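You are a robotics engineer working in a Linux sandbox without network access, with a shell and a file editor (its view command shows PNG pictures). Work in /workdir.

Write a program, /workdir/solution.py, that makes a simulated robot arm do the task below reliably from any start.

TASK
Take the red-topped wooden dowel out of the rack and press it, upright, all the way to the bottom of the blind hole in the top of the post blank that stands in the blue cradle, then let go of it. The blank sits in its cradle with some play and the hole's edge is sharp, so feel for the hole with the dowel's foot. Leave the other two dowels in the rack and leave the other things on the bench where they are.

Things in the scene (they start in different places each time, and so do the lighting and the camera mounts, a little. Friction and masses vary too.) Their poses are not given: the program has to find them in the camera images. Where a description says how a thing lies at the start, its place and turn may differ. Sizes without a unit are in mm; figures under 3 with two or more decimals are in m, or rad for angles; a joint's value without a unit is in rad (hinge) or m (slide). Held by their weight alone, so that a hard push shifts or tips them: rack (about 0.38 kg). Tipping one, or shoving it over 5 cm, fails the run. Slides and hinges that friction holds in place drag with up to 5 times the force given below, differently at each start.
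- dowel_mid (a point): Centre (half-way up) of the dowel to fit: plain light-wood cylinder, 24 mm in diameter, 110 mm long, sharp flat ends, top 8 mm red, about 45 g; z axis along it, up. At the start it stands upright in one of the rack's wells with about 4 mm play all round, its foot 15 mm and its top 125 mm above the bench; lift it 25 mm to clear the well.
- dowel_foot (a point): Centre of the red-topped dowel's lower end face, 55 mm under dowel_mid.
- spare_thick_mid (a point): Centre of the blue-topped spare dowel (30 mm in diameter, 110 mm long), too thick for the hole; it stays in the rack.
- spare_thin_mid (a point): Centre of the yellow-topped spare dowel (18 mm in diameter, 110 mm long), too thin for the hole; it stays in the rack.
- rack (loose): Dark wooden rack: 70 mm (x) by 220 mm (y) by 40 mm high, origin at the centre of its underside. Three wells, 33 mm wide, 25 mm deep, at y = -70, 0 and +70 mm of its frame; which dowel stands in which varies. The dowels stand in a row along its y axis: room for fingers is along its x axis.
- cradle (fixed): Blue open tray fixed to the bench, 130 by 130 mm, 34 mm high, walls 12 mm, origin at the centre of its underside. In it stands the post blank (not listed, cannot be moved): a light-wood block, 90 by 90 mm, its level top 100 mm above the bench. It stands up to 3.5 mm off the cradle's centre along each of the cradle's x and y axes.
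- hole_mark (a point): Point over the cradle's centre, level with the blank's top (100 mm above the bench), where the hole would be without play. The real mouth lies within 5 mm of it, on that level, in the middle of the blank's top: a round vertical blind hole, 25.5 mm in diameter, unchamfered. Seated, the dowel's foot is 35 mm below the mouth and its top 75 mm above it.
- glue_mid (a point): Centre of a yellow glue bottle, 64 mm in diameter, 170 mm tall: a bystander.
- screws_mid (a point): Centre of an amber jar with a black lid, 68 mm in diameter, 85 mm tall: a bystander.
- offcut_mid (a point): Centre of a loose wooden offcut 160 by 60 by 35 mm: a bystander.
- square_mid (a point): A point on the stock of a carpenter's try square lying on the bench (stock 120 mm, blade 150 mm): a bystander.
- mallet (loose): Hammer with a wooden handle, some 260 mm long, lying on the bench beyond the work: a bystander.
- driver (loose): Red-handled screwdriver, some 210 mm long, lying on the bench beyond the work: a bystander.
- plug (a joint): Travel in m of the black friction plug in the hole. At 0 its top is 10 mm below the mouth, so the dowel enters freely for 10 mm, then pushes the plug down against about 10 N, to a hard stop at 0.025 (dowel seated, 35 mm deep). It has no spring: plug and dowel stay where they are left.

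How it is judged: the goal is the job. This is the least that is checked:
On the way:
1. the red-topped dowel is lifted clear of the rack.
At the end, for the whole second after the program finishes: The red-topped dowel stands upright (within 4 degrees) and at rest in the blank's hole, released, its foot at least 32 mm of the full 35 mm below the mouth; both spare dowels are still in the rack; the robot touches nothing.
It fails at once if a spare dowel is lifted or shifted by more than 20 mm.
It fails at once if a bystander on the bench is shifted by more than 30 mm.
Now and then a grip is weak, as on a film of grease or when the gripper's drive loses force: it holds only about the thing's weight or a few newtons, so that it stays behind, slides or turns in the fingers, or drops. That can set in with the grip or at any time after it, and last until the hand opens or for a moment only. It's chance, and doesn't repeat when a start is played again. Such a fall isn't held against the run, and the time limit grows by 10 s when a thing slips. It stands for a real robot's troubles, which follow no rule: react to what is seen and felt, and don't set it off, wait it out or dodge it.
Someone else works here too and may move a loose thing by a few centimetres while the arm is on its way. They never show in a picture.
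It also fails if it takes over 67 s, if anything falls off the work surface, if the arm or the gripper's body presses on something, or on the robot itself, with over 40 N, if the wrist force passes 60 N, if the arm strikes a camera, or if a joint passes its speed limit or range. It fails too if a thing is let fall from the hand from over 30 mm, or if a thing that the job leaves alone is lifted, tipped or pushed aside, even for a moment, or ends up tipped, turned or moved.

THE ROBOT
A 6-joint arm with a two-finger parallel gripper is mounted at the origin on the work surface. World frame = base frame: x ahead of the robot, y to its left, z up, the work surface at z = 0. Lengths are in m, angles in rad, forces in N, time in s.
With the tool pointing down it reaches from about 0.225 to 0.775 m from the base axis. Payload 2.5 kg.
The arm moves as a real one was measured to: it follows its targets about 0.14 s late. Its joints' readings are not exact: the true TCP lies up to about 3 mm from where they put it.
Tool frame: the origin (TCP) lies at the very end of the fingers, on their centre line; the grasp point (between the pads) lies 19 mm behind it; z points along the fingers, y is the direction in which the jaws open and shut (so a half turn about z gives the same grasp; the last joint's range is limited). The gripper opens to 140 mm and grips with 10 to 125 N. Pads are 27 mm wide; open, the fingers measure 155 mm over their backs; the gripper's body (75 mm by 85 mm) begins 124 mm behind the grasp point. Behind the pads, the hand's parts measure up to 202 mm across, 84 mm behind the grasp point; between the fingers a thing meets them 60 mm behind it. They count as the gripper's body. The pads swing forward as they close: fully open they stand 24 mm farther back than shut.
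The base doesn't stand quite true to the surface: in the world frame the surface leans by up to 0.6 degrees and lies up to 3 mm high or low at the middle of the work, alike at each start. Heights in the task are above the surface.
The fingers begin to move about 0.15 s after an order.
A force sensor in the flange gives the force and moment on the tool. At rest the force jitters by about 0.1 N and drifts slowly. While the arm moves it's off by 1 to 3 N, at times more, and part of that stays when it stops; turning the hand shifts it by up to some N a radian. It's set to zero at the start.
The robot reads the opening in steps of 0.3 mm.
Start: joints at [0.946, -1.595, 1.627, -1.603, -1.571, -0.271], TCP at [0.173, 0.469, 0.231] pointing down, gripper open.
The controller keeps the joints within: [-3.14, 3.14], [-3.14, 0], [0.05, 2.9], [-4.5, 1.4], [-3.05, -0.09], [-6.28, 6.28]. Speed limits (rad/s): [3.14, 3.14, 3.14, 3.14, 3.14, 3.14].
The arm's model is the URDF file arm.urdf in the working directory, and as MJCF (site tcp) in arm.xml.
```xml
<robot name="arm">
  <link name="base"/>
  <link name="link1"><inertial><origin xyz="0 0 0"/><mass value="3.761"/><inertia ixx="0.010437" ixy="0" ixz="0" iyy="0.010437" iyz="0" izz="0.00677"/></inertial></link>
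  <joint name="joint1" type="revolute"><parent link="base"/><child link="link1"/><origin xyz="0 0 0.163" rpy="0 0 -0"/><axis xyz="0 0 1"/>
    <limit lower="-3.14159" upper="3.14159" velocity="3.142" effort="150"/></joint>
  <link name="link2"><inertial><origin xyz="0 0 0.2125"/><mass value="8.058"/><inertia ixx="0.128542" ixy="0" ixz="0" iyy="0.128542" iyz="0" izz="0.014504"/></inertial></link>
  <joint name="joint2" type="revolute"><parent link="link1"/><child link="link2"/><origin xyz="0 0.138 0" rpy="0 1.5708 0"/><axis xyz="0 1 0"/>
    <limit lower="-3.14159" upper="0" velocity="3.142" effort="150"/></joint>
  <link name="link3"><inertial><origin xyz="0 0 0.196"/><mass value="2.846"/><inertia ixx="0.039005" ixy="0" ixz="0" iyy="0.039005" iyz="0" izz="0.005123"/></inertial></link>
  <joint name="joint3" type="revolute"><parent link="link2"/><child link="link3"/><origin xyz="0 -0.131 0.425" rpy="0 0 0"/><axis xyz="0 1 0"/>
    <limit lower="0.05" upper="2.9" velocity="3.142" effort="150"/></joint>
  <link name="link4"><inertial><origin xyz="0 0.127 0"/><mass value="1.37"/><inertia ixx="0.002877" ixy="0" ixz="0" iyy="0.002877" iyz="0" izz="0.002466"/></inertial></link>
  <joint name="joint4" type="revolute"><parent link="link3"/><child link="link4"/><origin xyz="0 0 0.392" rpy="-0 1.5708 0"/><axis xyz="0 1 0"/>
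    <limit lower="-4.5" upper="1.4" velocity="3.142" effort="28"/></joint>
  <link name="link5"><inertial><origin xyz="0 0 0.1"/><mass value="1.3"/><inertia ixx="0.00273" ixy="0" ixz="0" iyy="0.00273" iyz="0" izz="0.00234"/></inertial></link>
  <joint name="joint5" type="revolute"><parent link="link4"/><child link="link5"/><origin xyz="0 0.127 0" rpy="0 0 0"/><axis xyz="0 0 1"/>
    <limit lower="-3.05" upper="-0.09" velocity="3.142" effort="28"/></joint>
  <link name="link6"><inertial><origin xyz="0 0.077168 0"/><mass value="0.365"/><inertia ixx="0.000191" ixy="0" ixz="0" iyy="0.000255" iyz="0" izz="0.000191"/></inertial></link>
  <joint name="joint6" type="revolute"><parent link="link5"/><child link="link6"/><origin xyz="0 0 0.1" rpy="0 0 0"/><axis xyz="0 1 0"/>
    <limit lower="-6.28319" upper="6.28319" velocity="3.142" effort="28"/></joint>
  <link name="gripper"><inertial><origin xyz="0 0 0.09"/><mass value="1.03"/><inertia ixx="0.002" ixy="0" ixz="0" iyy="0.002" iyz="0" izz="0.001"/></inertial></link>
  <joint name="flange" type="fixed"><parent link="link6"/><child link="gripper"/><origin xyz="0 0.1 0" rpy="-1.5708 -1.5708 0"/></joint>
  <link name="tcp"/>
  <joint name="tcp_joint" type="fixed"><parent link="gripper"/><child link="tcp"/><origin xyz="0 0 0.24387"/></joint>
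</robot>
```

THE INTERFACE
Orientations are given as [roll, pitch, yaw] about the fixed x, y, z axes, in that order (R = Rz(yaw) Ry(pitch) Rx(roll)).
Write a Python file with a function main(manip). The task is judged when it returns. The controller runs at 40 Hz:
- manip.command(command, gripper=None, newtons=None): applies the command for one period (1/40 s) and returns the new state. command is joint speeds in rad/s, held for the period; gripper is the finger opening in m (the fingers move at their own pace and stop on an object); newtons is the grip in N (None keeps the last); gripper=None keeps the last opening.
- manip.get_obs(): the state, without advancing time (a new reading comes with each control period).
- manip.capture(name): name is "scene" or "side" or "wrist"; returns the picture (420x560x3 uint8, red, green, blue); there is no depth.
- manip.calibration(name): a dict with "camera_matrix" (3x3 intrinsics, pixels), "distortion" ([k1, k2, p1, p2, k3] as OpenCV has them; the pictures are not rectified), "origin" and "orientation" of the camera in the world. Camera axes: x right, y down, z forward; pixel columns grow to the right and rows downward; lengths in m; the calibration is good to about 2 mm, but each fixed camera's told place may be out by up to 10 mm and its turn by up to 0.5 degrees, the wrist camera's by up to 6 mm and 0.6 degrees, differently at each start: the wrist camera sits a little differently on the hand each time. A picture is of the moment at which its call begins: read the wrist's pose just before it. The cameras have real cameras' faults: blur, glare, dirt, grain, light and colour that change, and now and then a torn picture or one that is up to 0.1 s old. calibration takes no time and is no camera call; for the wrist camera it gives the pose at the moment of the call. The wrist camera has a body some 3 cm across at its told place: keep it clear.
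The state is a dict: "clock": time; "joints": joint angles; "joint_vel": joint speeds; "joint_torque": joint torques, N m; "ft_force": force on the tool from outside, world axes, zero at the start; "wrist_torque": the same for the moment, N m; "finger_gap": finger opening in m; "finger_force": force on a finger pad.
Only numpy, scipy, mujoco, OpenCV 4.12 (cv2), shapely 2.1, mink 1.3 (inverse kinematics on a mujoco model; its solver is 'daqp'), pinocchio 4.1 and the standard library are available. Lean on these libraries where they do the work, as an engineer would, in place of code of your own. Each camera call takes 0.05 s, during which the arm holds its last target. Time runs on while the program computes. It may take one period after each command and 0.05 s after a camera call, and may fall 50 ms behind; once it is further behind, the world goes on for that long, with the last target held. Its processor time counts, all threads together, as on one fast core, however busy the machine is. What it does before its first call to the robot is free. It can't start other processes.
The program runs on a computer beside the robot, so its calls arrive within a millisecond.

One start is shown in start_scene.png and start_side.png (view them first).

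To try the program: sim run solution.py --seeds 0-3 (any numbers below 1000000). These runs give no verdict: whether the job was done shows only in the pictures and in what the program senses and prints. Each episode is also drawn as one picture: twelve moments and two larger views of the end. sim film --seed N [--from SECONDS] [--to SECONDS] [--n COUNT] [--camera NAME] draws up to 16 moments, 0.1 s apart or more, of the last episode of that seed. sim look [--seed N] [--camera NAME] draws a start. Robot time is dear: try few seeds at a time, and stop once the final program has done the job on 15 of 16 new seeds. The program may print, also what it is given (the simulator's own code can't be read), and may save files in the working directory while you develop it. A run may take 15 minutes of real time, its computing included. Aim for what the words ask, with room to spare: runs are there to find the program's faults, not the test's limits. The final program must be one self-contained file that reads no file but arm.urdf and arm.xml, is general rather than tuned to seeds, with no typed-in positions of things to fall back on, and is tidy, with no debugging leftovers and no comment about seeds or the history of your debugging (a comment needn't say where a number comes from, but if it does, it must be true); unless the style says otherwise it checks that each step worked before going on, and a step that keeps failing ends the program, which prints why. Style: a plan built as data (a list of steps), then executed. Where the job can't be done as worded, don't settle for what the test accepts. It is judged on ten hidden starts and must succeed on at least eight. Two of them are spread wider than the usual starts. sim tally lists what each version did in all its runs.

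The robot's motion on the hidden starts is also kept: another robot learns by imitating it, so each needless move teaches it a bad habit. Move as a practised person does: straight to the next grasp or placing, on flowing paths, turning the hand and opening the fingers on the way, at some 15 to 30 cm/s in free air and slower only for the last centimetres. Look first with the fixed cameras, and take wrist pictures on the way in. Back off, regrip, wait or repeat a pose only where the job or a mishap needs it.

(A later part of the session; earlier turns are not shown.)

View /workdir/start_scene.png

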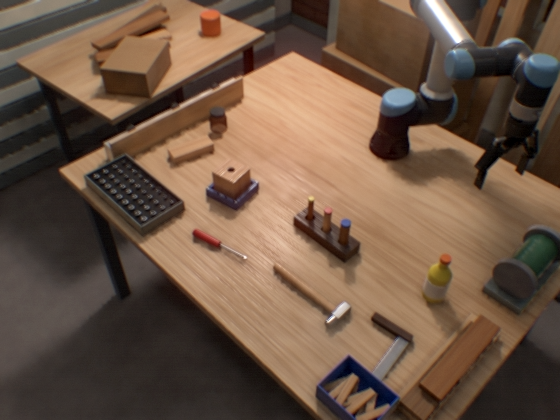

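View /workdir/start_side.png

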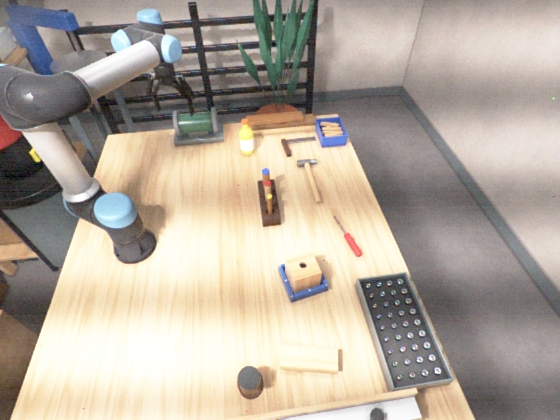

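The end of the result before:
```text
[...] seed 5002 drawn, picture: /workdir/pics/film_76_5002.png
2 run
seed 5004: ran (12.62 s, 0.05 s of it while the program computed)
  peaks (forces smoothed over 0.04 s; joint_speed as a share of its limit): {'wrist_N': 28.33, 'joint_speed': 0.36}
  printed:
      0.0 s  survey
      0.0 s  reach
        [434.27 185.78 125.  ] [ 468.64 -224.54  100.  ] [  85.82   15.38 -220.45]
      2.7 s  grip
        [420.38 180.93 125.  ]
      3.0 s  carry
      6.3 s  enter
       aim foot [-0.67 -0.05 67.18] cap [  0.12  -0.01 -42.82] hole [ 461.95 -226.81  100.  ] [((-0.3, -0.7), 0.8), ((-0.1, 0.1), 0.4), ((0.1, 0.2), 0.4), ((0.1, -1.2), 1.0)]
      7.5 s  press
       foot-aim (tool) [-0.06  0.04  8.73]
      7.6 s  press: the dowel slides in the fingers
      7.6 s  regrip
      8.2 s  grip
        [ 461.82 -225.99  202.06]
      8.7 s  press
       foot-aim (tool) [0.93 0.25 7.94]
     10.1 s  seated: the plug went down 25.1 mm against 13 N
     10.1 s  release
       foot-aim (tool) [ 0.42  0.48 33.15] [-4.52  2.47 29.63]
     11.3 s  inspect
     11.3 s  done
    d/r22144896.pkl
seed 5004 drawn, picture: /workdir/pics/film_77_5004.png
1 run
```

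```bash
cd /workdir && sed 's/^DZ=0/DZ=.008/; s/^MISS=0/MISS=.0035/' trial.py > ta.py; sim run ta.py --seeds 5004
```

```text
seed 5004: ran (17.27 s)
  peaks (forces smoothed over 0.04 s; joint_speed as a share of its limit): {'wrist_N': 26.7, 'joint_speed': 0.36}
  printed:
      0.0 s  survey
      0.0 s  reach
        [434.27 185.78 125.  ] [ 468.64 -224.54  100.  ] [  85.82   15.38 -220.45]
      2.6 s  grip
        [420.39 180.93 125.  ]
      3.0 s  carry
      6.3 s  enter
       aim foot [-0.48  0.01 67.18] cap [  0.08  -0.02 -42.82] hole [ 461.99 -226.88  100.  ] [((-0.3, -0.6), 0.8), ((-0.0, 0.3), 0.4), ((0.0, -0.0), 0.4), ((0.2, -1.1), 0.9)]
      6.8 s  landed on the rim, feeling for the hole
     13.5 s  press
       foot-aim (tool) [ 2.78 -2.18  8.44]
     14.8 s  seated: the plug went down 24.9 mm against 12 N
     14.8 s  release
       foot-aim (tool) [ 2.25 -1.94 33.46] [-4.35  2.38 28.83]
     15.9 s  inspect
     15.9 s  done
    d/r22149844.pkl
seed 5004 drawn, picture: /workdir/pics/film_78_5004.png
1 run
```

```bash
cd /workdir && sed 's/^DZ=0/DZ=.011/; s/^MISS=0/MISS=.003/' trial.py > ta.py; sim run ta.py --seeds 5004
```

```text
seed 5004: ran (13.52 s)
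  peaks (forces smoothed over 0.04 s; joint_speed as a share of its limit): {'wrist_N': 53.35, 'joint_speed': 0.36}
  printed:
      0.0 s  survey
      0.0 s  reach
        [434.27 185.78 125.  ] [ 468.64 -224.54  100.  ] [  85.82   15.38 -220.45]
      2.6 s  grip
        [420.39 180.93 125.  ]
      3.0 s  carry
      6.3 s  enter
       aim foot [-0.48  0.01 67.18] cap [  0.08  -0.02 -42.82] hole [ 461.99 -226.88  100.  ] [((-0.3, -0.6), 0.8), ((-0.0, 0.3), 0.4), ((0.0, -0.0), 0.4), ((0.2, -1.1), 0.9)]
      6.7 s  press
       foot-aim (tool) [ 0.06 -0.05 -1.68]
      8.9 s  press: what seemed the plug is the rim
      8.9 s  enter
       aim foot [ 1.92 -1.79 67.18] cap [  0.08  -0.02 -42.82] hole [ 461.99 -226.7   100.66] [((-0.3, -0.7), 0.8), ((-0.0, 0.1), 0.4), ((0.0, -0.2), 0.4), ((0.2, -1.2), 0.9)]
      9.7 s  press
       foot-aim (tool) [ 2.9  -2.53  8.86]
     11.0 s  seated: the plug went down 25.2 mm against 13 N
     11.0 s  release
       foot-aim (tool) [ 2.17 -2.18 34.23] [-5.81  3.73 34.81]
     12.2 s  inspect
     12.2 s  done
    d/r22153923.pkl
seed 5004 drawn, picture: /workdir/pics/film_79_5004.png
1 run
```

```bash
cd /workdir && md5sum solution.py && grep -n -i -E "seed|debug|todo|pickle" solution.py; sim run solution.py --seeds 6000-6015 > final2.txt; grep -v -E "^\s+[0-9.]+ s  (survey|reach|grip|carry|enter|press|release|inspect)$|printed:" final2.txt | sed 's/(forces smoothed.*limit)//'
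```

```text
07690e4280a417e6c36faf994c94c89c  solution.py
seed 6000: ran (11.26 s, 0.28 s of it while the program computed)
  peaks : {'wrist_N': 25.27, 'joint_speed': 0.31}
      8.7 s  seated: the plug went down 25.0 mm against 12 N
      9.9 s  done
seed 6001: ran (12.11 s, 0.26 s of it while the program computed)
  peaks : {'wrist_N': 26.48, 'joint_speed': 0.44}
      9.6 s  seated: the plug went down 25.3 mm against 13 N
     10.8 s  done
seed 6002: ran (12.59 s, 0.34 s of it while the program computed)
  peaks : {'wrist_N': 26.15, 'joint_speed': 0.29}
     10.1 s  seated: the plug went down 24.8 mm against 13 N
     11.2 s  done
seed 6003: ran (15.35 s, 0.38 s of it while the program computed)
  peaks : {'wrist_N': 25.35, 'joint_speed': 0.34}
      3.9 s  carry: the grip is giving way
      3.9 s  put back
      5.1 s  regrip
     12.8 s  seated: the plug went down 24.9 mm against 13 N
     14.0 s  done
seed 6004: ran (11.59 s, 0.29 s of it while the program computed)
  peaks : {'wrist_N': 27.82, 'joint_speed': 0.37}
      6.6 s  landed on the rim, feeling for the hole
      9.0 s  seated: the plug went down 25.2 mm against 13 N
     10.2 s  done
seed 6005: ran (11.0 s, 0.23 s of it while the program computed)
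  peaks : {'wrist_N': 29.24, 'joint_speed': 0.5}
      8.5 s  seated: the plug went down 25.1 mm against 13 N
      9.7 s  done
seed 6006: ran (12.02 s, 0.05 s of it while the program computed)
  peaks : {'wrist_N': 31.14, 'joint_speed': 0.23}
      9.5 s  seated: the plug went down 25.2 mm against 13 N
     10.7 s  done
seed 6007: ran (14.68 s, 0.38 s of it while the program computed)
  peaks : {'wrist_N': 25.24, 'joint_speed': 0.32}
     12.1 s  seated: the plug went down 25.0 mm against 13 N
     13.3 s  done
seed 6008: ran (12.22 s)
  peaks : {'wrist_N': 26.03, 'joint_speed': 0.28}
      7.2 s  landed on the rim, feeling for the hole
      9.7 s  seated: the plug went down 25.0 mm against 13 N
     10.9 s  done
seed 6009: ran (12.87 s)
  peaks : {'wrist_N': 24.92, 'joint_speed': 0.37}
     10.3 s  seated: the plug went down 25.0 mm against 12 N
     11.5 s  done
seed 6010: ran (15.1 s, 0.25 s of it while the program computed)
  peaks : {'wrist_N': 25.83, 'joint_speed': 0.31}
      4.3 s  carry: the grip is giving way
      4.3 s  put back
      5.9 s  regrip
     10.3 s  landed on the rim, feeling for the hole
     12.6 s  seated: the plug went down 25.0 mm against 12 N
     13.8 s  done
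seed 6011: ran (11.23 s, 0.08 s of it while the program computed)
  peaks : {'wrist_N': 24.48, 'joint_speed': 0.28}
      8.7 s  seated: the plug went down 24.9 mm against 13 N
      9.9 s  done
seed 6012: ran (11.37 s)
  peaks : {'wrist_N': 26.69, 'joint_speed': 0.27}
      8.8 s  seated: the plug went down 25.0 mm against 12 N
     10.0 s  done
seed 6013: ran (12.08 s, 0.31 s of it while the program computed)
  peaks : {'wrist_N': 25.75, 'joint_speed': 0.31}
      9.6 s  seated: the plug went down 24.9 mm against 13 N
     10.7 s  done
seed 6014: ran (11.62 s, 0.17 s of it while the program computed)
  peaks : {'wrist_N': 25.36, 'joint_speed': 0.21}
      9.1 s  seated: the plug went down 25.1 mm against 13 N
     10.3 s  done
seed 6015: ran (13.06 s, 0.13 s of it while the program computed)
  peaks : {'wrist_N': 26.48, 'joint_speed': 0.36}
     10.5 s  seated: the plug went down 25.1 mm against 13 N
     11.7 s  done
seed 6000 drawn, picture: /workdir/pics/film_95_6000.png
seed 6001 drawn, picture: /workdir/pics/film_95_6001.png
seed 6002 drawn, picture: /workdir/pics/film_95_6002.png
seed 6003 drawn, picture: /workdir/pics/film_95_6003.png
seed 6004 drawn, picture: /workdir/pics/film_95_6004.png
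seed 6005 drawn, picture: /workdir/pics/film_95_6005.png
seed 6006 drawn, picture: /workdir/pics/film_95_6006.png
seed 6007 drawn, picture: /workdir/pics/film_95_6007.png
seed 6008 drawn, picture: /workdir/pics/film_95_6008.png
seed 6009 drawn, picture: /workdir/pics/film_95_6009.png
seed 6010 drawn, picture: /workdir/pics/film_95_6010.png
seed 6011 drawn, picture: /workdir/pics/film_95_6011.png
seed 6012 drawn, picture: /workdir/pics/film_95_6012.png
seed 6013 drawn, picture: /workdir/pics/film_95_6013.png
seed 6014 drawn, picture: /workdir/pics/film_95_6014.png
seed 6015 drawn, picture: /workdir/pics/film_95_6015.png
16 run
```

View /workdir/pics/film_95_6010.png

```bash
cd /workdir && python -c "
import cv2;print(cv2.imread('pics/film_95_6010.png').shape)"; sim tally | tail -25
```

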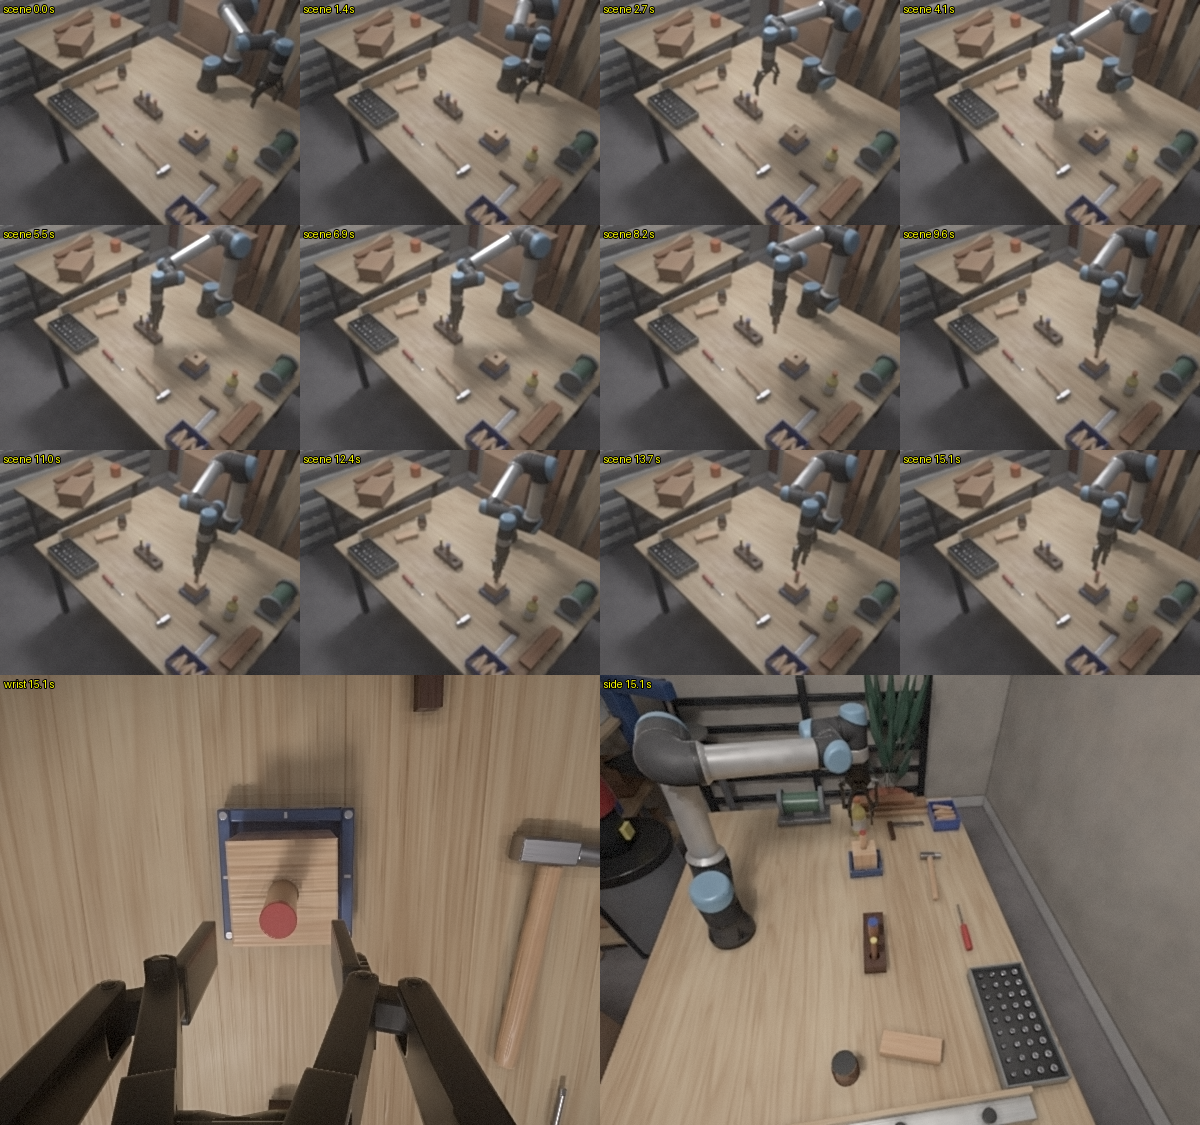

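```text
(1125, 1200, 3)
versions 1-12: 46 runs
version 13, w1.py: 3 runs, on seeds 33-35; peak wrist force 28 N, highest fall 0 mm, largest shift of a thing to be left alone 0 mm
version 14, trial.py: 1 runs, on seeds 36; peak wrist force 27 N, highest fall 0 mm, largest shift of a thing to be left alone 0 mm
version 15, w1.py: 1 runs, on seeds 37; peak wrist force 27 N, highest fall 144 mm, largest shift of a thing to be left alone 0 mm
version 16, drop.py: 5 runs, on seeds 38-42; peak wrist force 32 N, highest fall 118 mm, largest shift of a thing to be left alone 0 mm
version 17, solution.py: 16 runs, on seeds 5000-5015; peak wrist force 45 N, highest fall 0 mm, largest shift of a thing to be left alone 0 mm
version 18, trial.py: 1 runs, on seeds 5005; peak wrist force 52 N, highest fall 0 mm, largest shift of a thing to be left alone 0 mm
version 19, trial.py: 1 runs, on seeds 5005; peak wrist force 25 N, highest fall 0 mm, largest shift of a thing to be left alone 0 mm
version 20, ta.py: 2 runs, on seeds 5001-5002; peak wrist force 26 N, highest fall 0 mm, largest shift of a thing to be left alone 0 mm
version 21, tb.py: 1 runs, on seeds 5004; peak wrist force 28 N, highest fall 0 mm, largest shift of a thing to be left alone 0 mm
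version 22, ta.py: 1 runs, on seeds 5004; peak wrist force 27 N, highest fall 0 mm, largest shift of a thing to be left alone 0 mm
version 23, ta.py: 1 runs, on seeds 5004; peak wrist force 53 N, highest fall 0 mm, largest shift of a thing to be left alone 0 mm
version 24, solution.py as it stands: 16 runs, on seeds 6000-6015; peak wrist force 31 N, highest fall 24 mm, largest shift of a thing to be left alone 0 mm
```

```bash
cd /workdir && python -c "
import cv2,numpy as np
T=[]
for s in range(6000,6016):
    im=cv2.imread(f'pics/film_95_{s}.png')[675:]; t=cv2.resize(im,(600,225),interpolation=cv2.INTER_AREA); cv2.putText(t,str(s),(5,215),0,.6,(0,255,0),2); T.append(t)
cv2.imwrite('m1.png',np.vstack([np.hstack(T[i:i+3]+[T[0]*0]*(3-len(T[i:i+3]))) for i in range(0,16,3)]))"; grep -A16 -E "^seed (6003|6010): ran" final2.txt; sim tally --help 2>&1 | head; sim film --seed 6010 --from 3.9 --to 6.6 --n 16 --camera wrist;  sim film --seed 6003 --from 3.5 --to 5.9 --n 16 --camera wrist
```

View /workdir/m1.png

```text
seed 6003: ran (15.35 s, 0.38 s of it while the program computed)
  peaks (forces smoothed over 0.04 s; joint_speed as a share of its limit): {'wrist_N': 25.35, 'joint_speed': 0.34}
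  printed:
      0.0 s  survey
      0.0 s  reach
      3.1 s  grip
      3.5 s  carry
      3.9 s  carry: the grip is giving way
      3.9 s  put back
      5.1 s  regrip
      6.1 s  grip
      6.5 s  carry
     10.6 s  enter
     11.6 s  press
     12.8 s  seated: the plug went down 24.9 mm against 13 N
     12.8 s  release
     14.0 s  inspect
--
seed 6010: ran (15.1 s, 0.25 s of it while the program computed)
  peaks (forces smoothed over 0.04 s; joint_speed as a share of its limit): {'wrist_N': 25.83, 'joint_speed': 0.31}
  printed:
      0.0 s  survey
      0.0 s  reach
      3.7 s  grip
      4.1 s  carry
      4.3 s  carry: the grip is giving way
      4.3 s  put back
      5.9 s  regrip
      6.4 s  grip
      6.8 s  carry
      9.7 s  enter
     10.3 s  landed on the rim, feeling for the hole
     11.3 s  press
     12.6 s  seated: the plug went down 25.0 mm against 12 N
     12.6 s  release
usage: sim tally [-h] [program]

positional arguments:
  program

options:
  -h, --help  show this help message and exit
picture: /workdir/pics/part_1_6010.png
picture: /workdir/pics/part_2_6003.png
```

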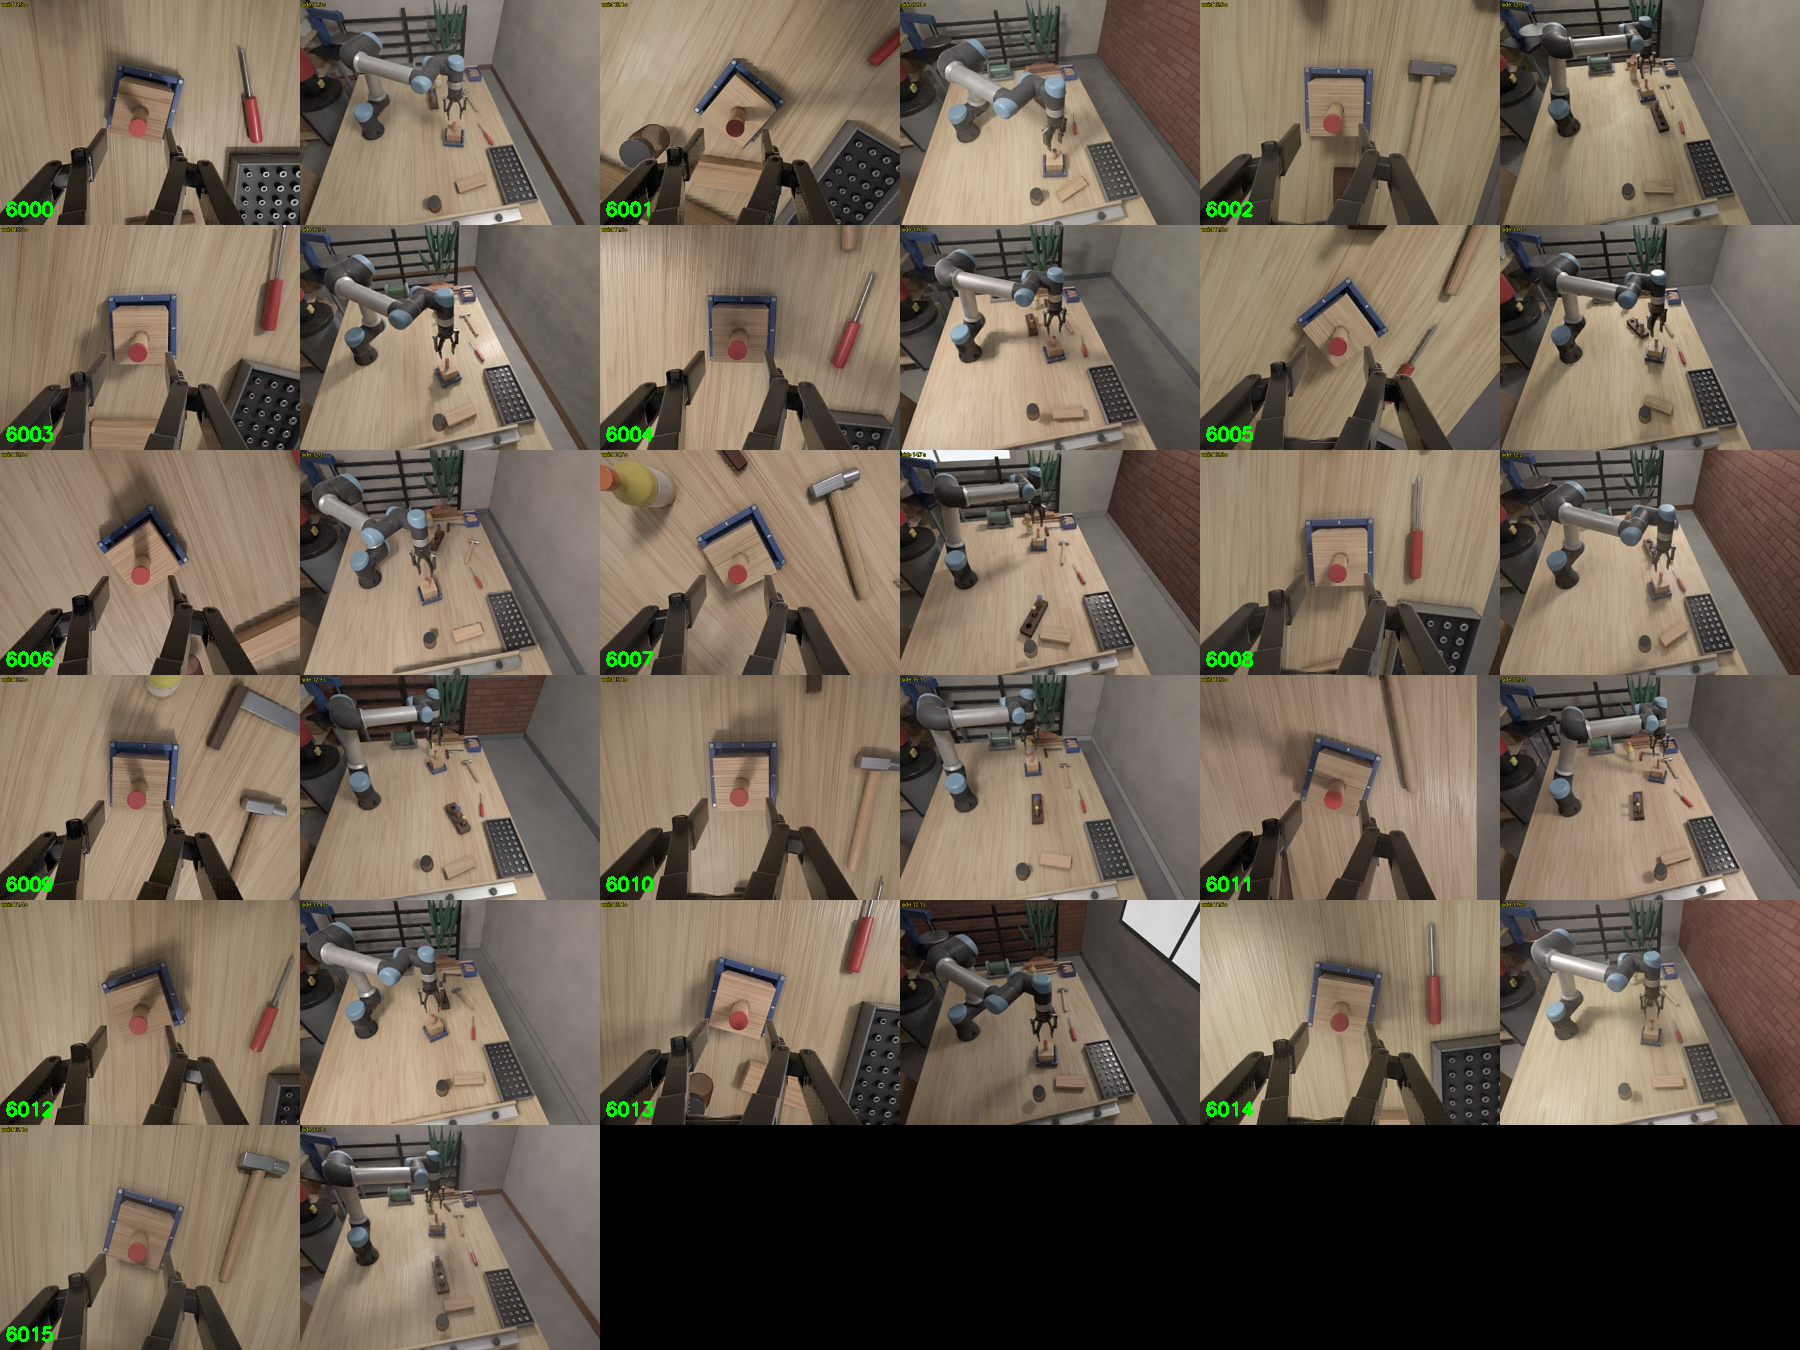

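View /workdir/pics/part_2_6003.png

View /workdir/pics/part_1_6010.png

```bash
cd /workdir && sim tally solution.py; sim tally | head -20
```

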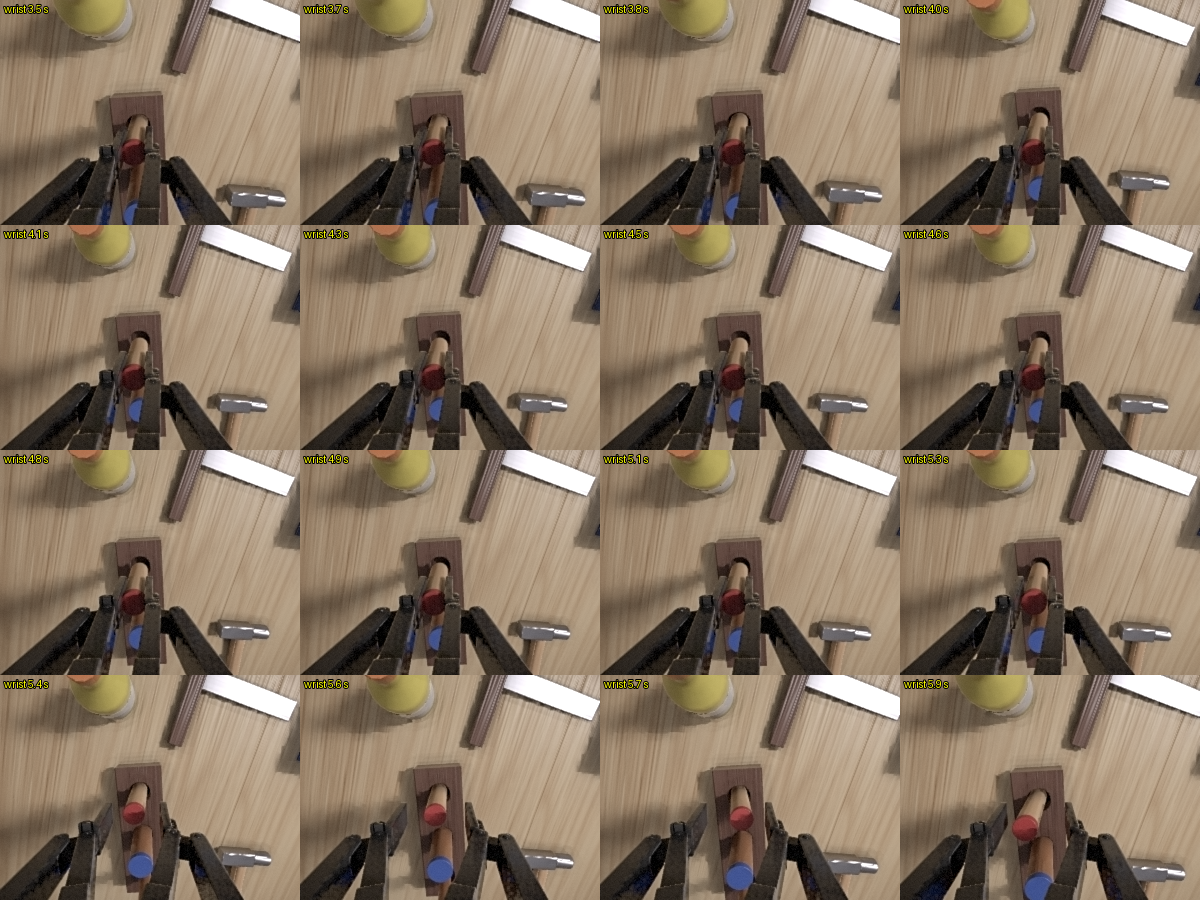

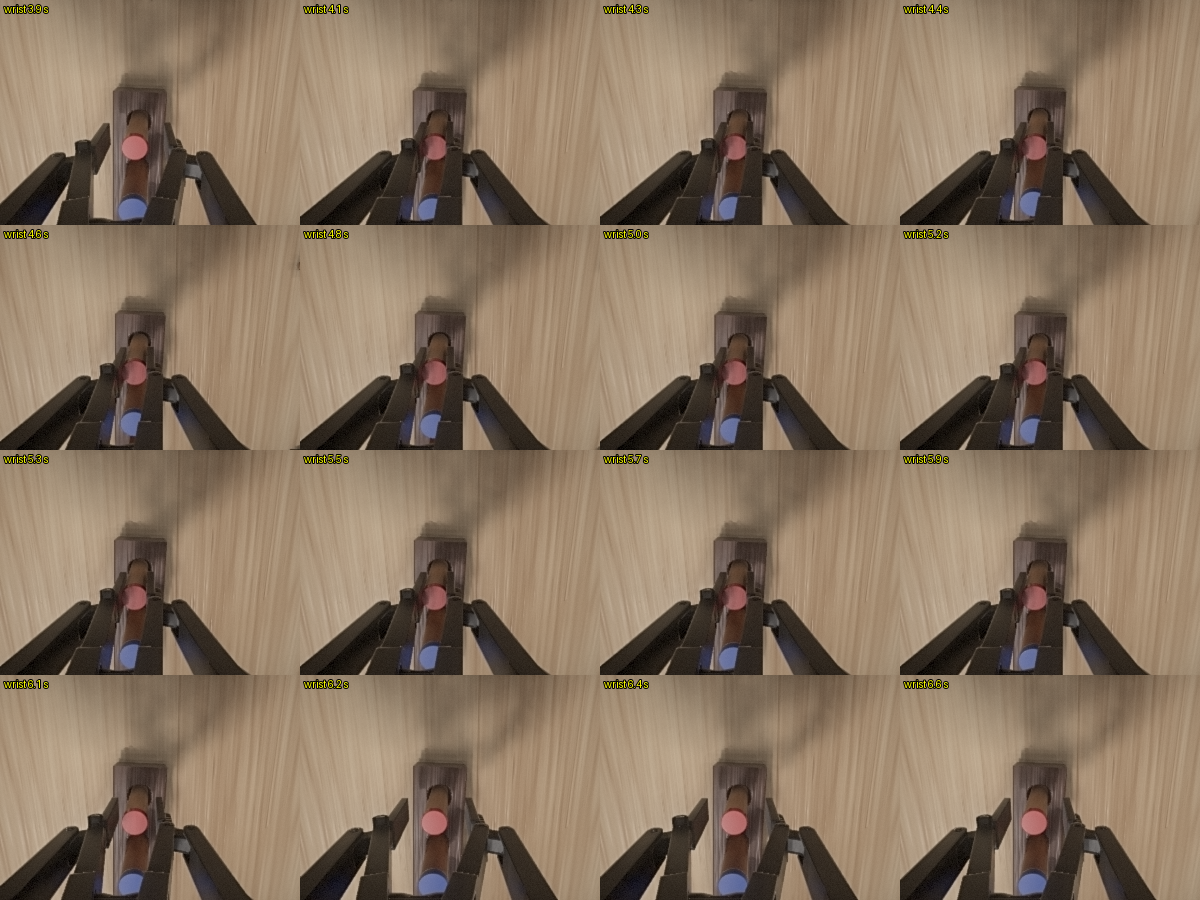

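```text
versions 1-12: 46 runs
version 13, w1.py: 3 runs, on seeds 33-35; peak wrist force 28 N, highest fall 0 mm, largest shift of a thing to be left alone 0 mm
version 14, trial.py: 1 runs, on seeds 36; peak wrist force 27 N, highest fall 0 mm, largest shift of a thing to be left alone 0 mm
version 15, w1.py: 1 runs, on seeds 37; peak wrist force 27 N, highest fall 144 mm, largest shift of a thing to be left alone 0 mm
version 16, drop.py: 5 runs, on seeds 38-42; peak wrist force 32 N, highest fall 118 mm, largest shift of a thing to be left alone 0 mm
version 17, solution.py: 16 runs, on seeds 5000-5015; peak wrist force 45 N, highest fall 0 mm, largest shift of a thing to be left alone 0 mm
version 18, trial.py: 1 runs, on seeds 5005; peak wrist force 52 N, highest fall 0 mm, largest shift of a thing to be left alone 0 mm
version 19, trial.py: 1 runs, on seeds 5005; peak wrist force 25 N, highest fall 0 mm, largest shift of a thing to be left alone 0 mm
version 20, ta.py: 2 runs, on seeds 5001-5002; peak wrist force 26 N, highest fall 0 mm, largest shift of a thing to be left alone 0 mm
version 21, tb.py: 1 runs, on seeds 5004; peak wrist force 28 N, highest fall 0 mm, largest shift of a thing to be left alone 0 mm
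version 22, ta.py: 1 runs, on seeds 5004; peak wrist force 27 N, highest fall 0 mm, largest shift of a thing to be left alone 0 mm
version 23, ta.py: 1 runs, on seeds 5004; peak wrist force 53 N, highest fall 0 mm, largest shift of a thing to be left alone 0 mm
version 24, solution.py as it stands: 16 runs, on seeds 6000-6015; peak wrist force 31 N, highest fall 24 mm, largest shift of a thing to be left alone 0 mm
versions 1-12: 46 runs
version 13, w1.py: 3 runs, on seeds 33-35; peak wrist force 28 N, highest fall 0 mm, largest shift of a thing to be left alone 0 mm
version 14, trial.py: 1 runs, on seeds 36; peak wrist force 27 N, highest fall 0 mm, largest shift of a thing to be left alone 0 mm
version 15, w1.py: 1 runs, on seeds 37; peak wrist force 27 N, highest fall 144 mm, largest shift of a thing to be left alone 0 mm
version 16, drop.py: 5 runs, on seeds 38-42; peak wrist force 32 N, highest fall 118 mm, largest shift of a thing to be left alone 0 mm
version 17, solution.py: 16 runs, on seeds 5000-5015; peak wrist force 45 N, highest fall 0 mm, largest shift of a thing to be left alone 0 mm
version 18, trial.py: 1 runs, on seeds 5005; peak wrist force 52 N, highest fall 0 mm, largest shift of a thing to be left alone 0 mm
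version 19, trial.py: 1 runs, on seeds 5005; peak wrist force 25 N, highest fall 0 mm, largest shift of a thing to be left alone 0 mm
version 20, ta.py: 2 runs, on seeds 5001-5002; peak wrist force 26 N, highest fall 0 mm, largest shift of a thing to be left alone 0 mm
version 21, tb.py: 1 runs, on seeds 5004; peak wrist force 28 N, highest fall 0 mm, largest shift of a thing to be left alone 0 mm
version 22, ta.py: 1 runs, on seeds 5004; peak wrist force 27 N, highest fall 0 mm, largest shift of a thing to be left alone 0 mm
version 23, ta.py: 1 runs, on seeds 5004; peak wrist force 53 N, highest fall 0 mm, largest shift of a thing to be left alone 0 mm
version 24, solution.py as it stands: 16 runs, on seeds 6000-6015; peak wrist force 31 N, highest fall 24 mm, largest shift of a thing to be left alone 0 mm
```

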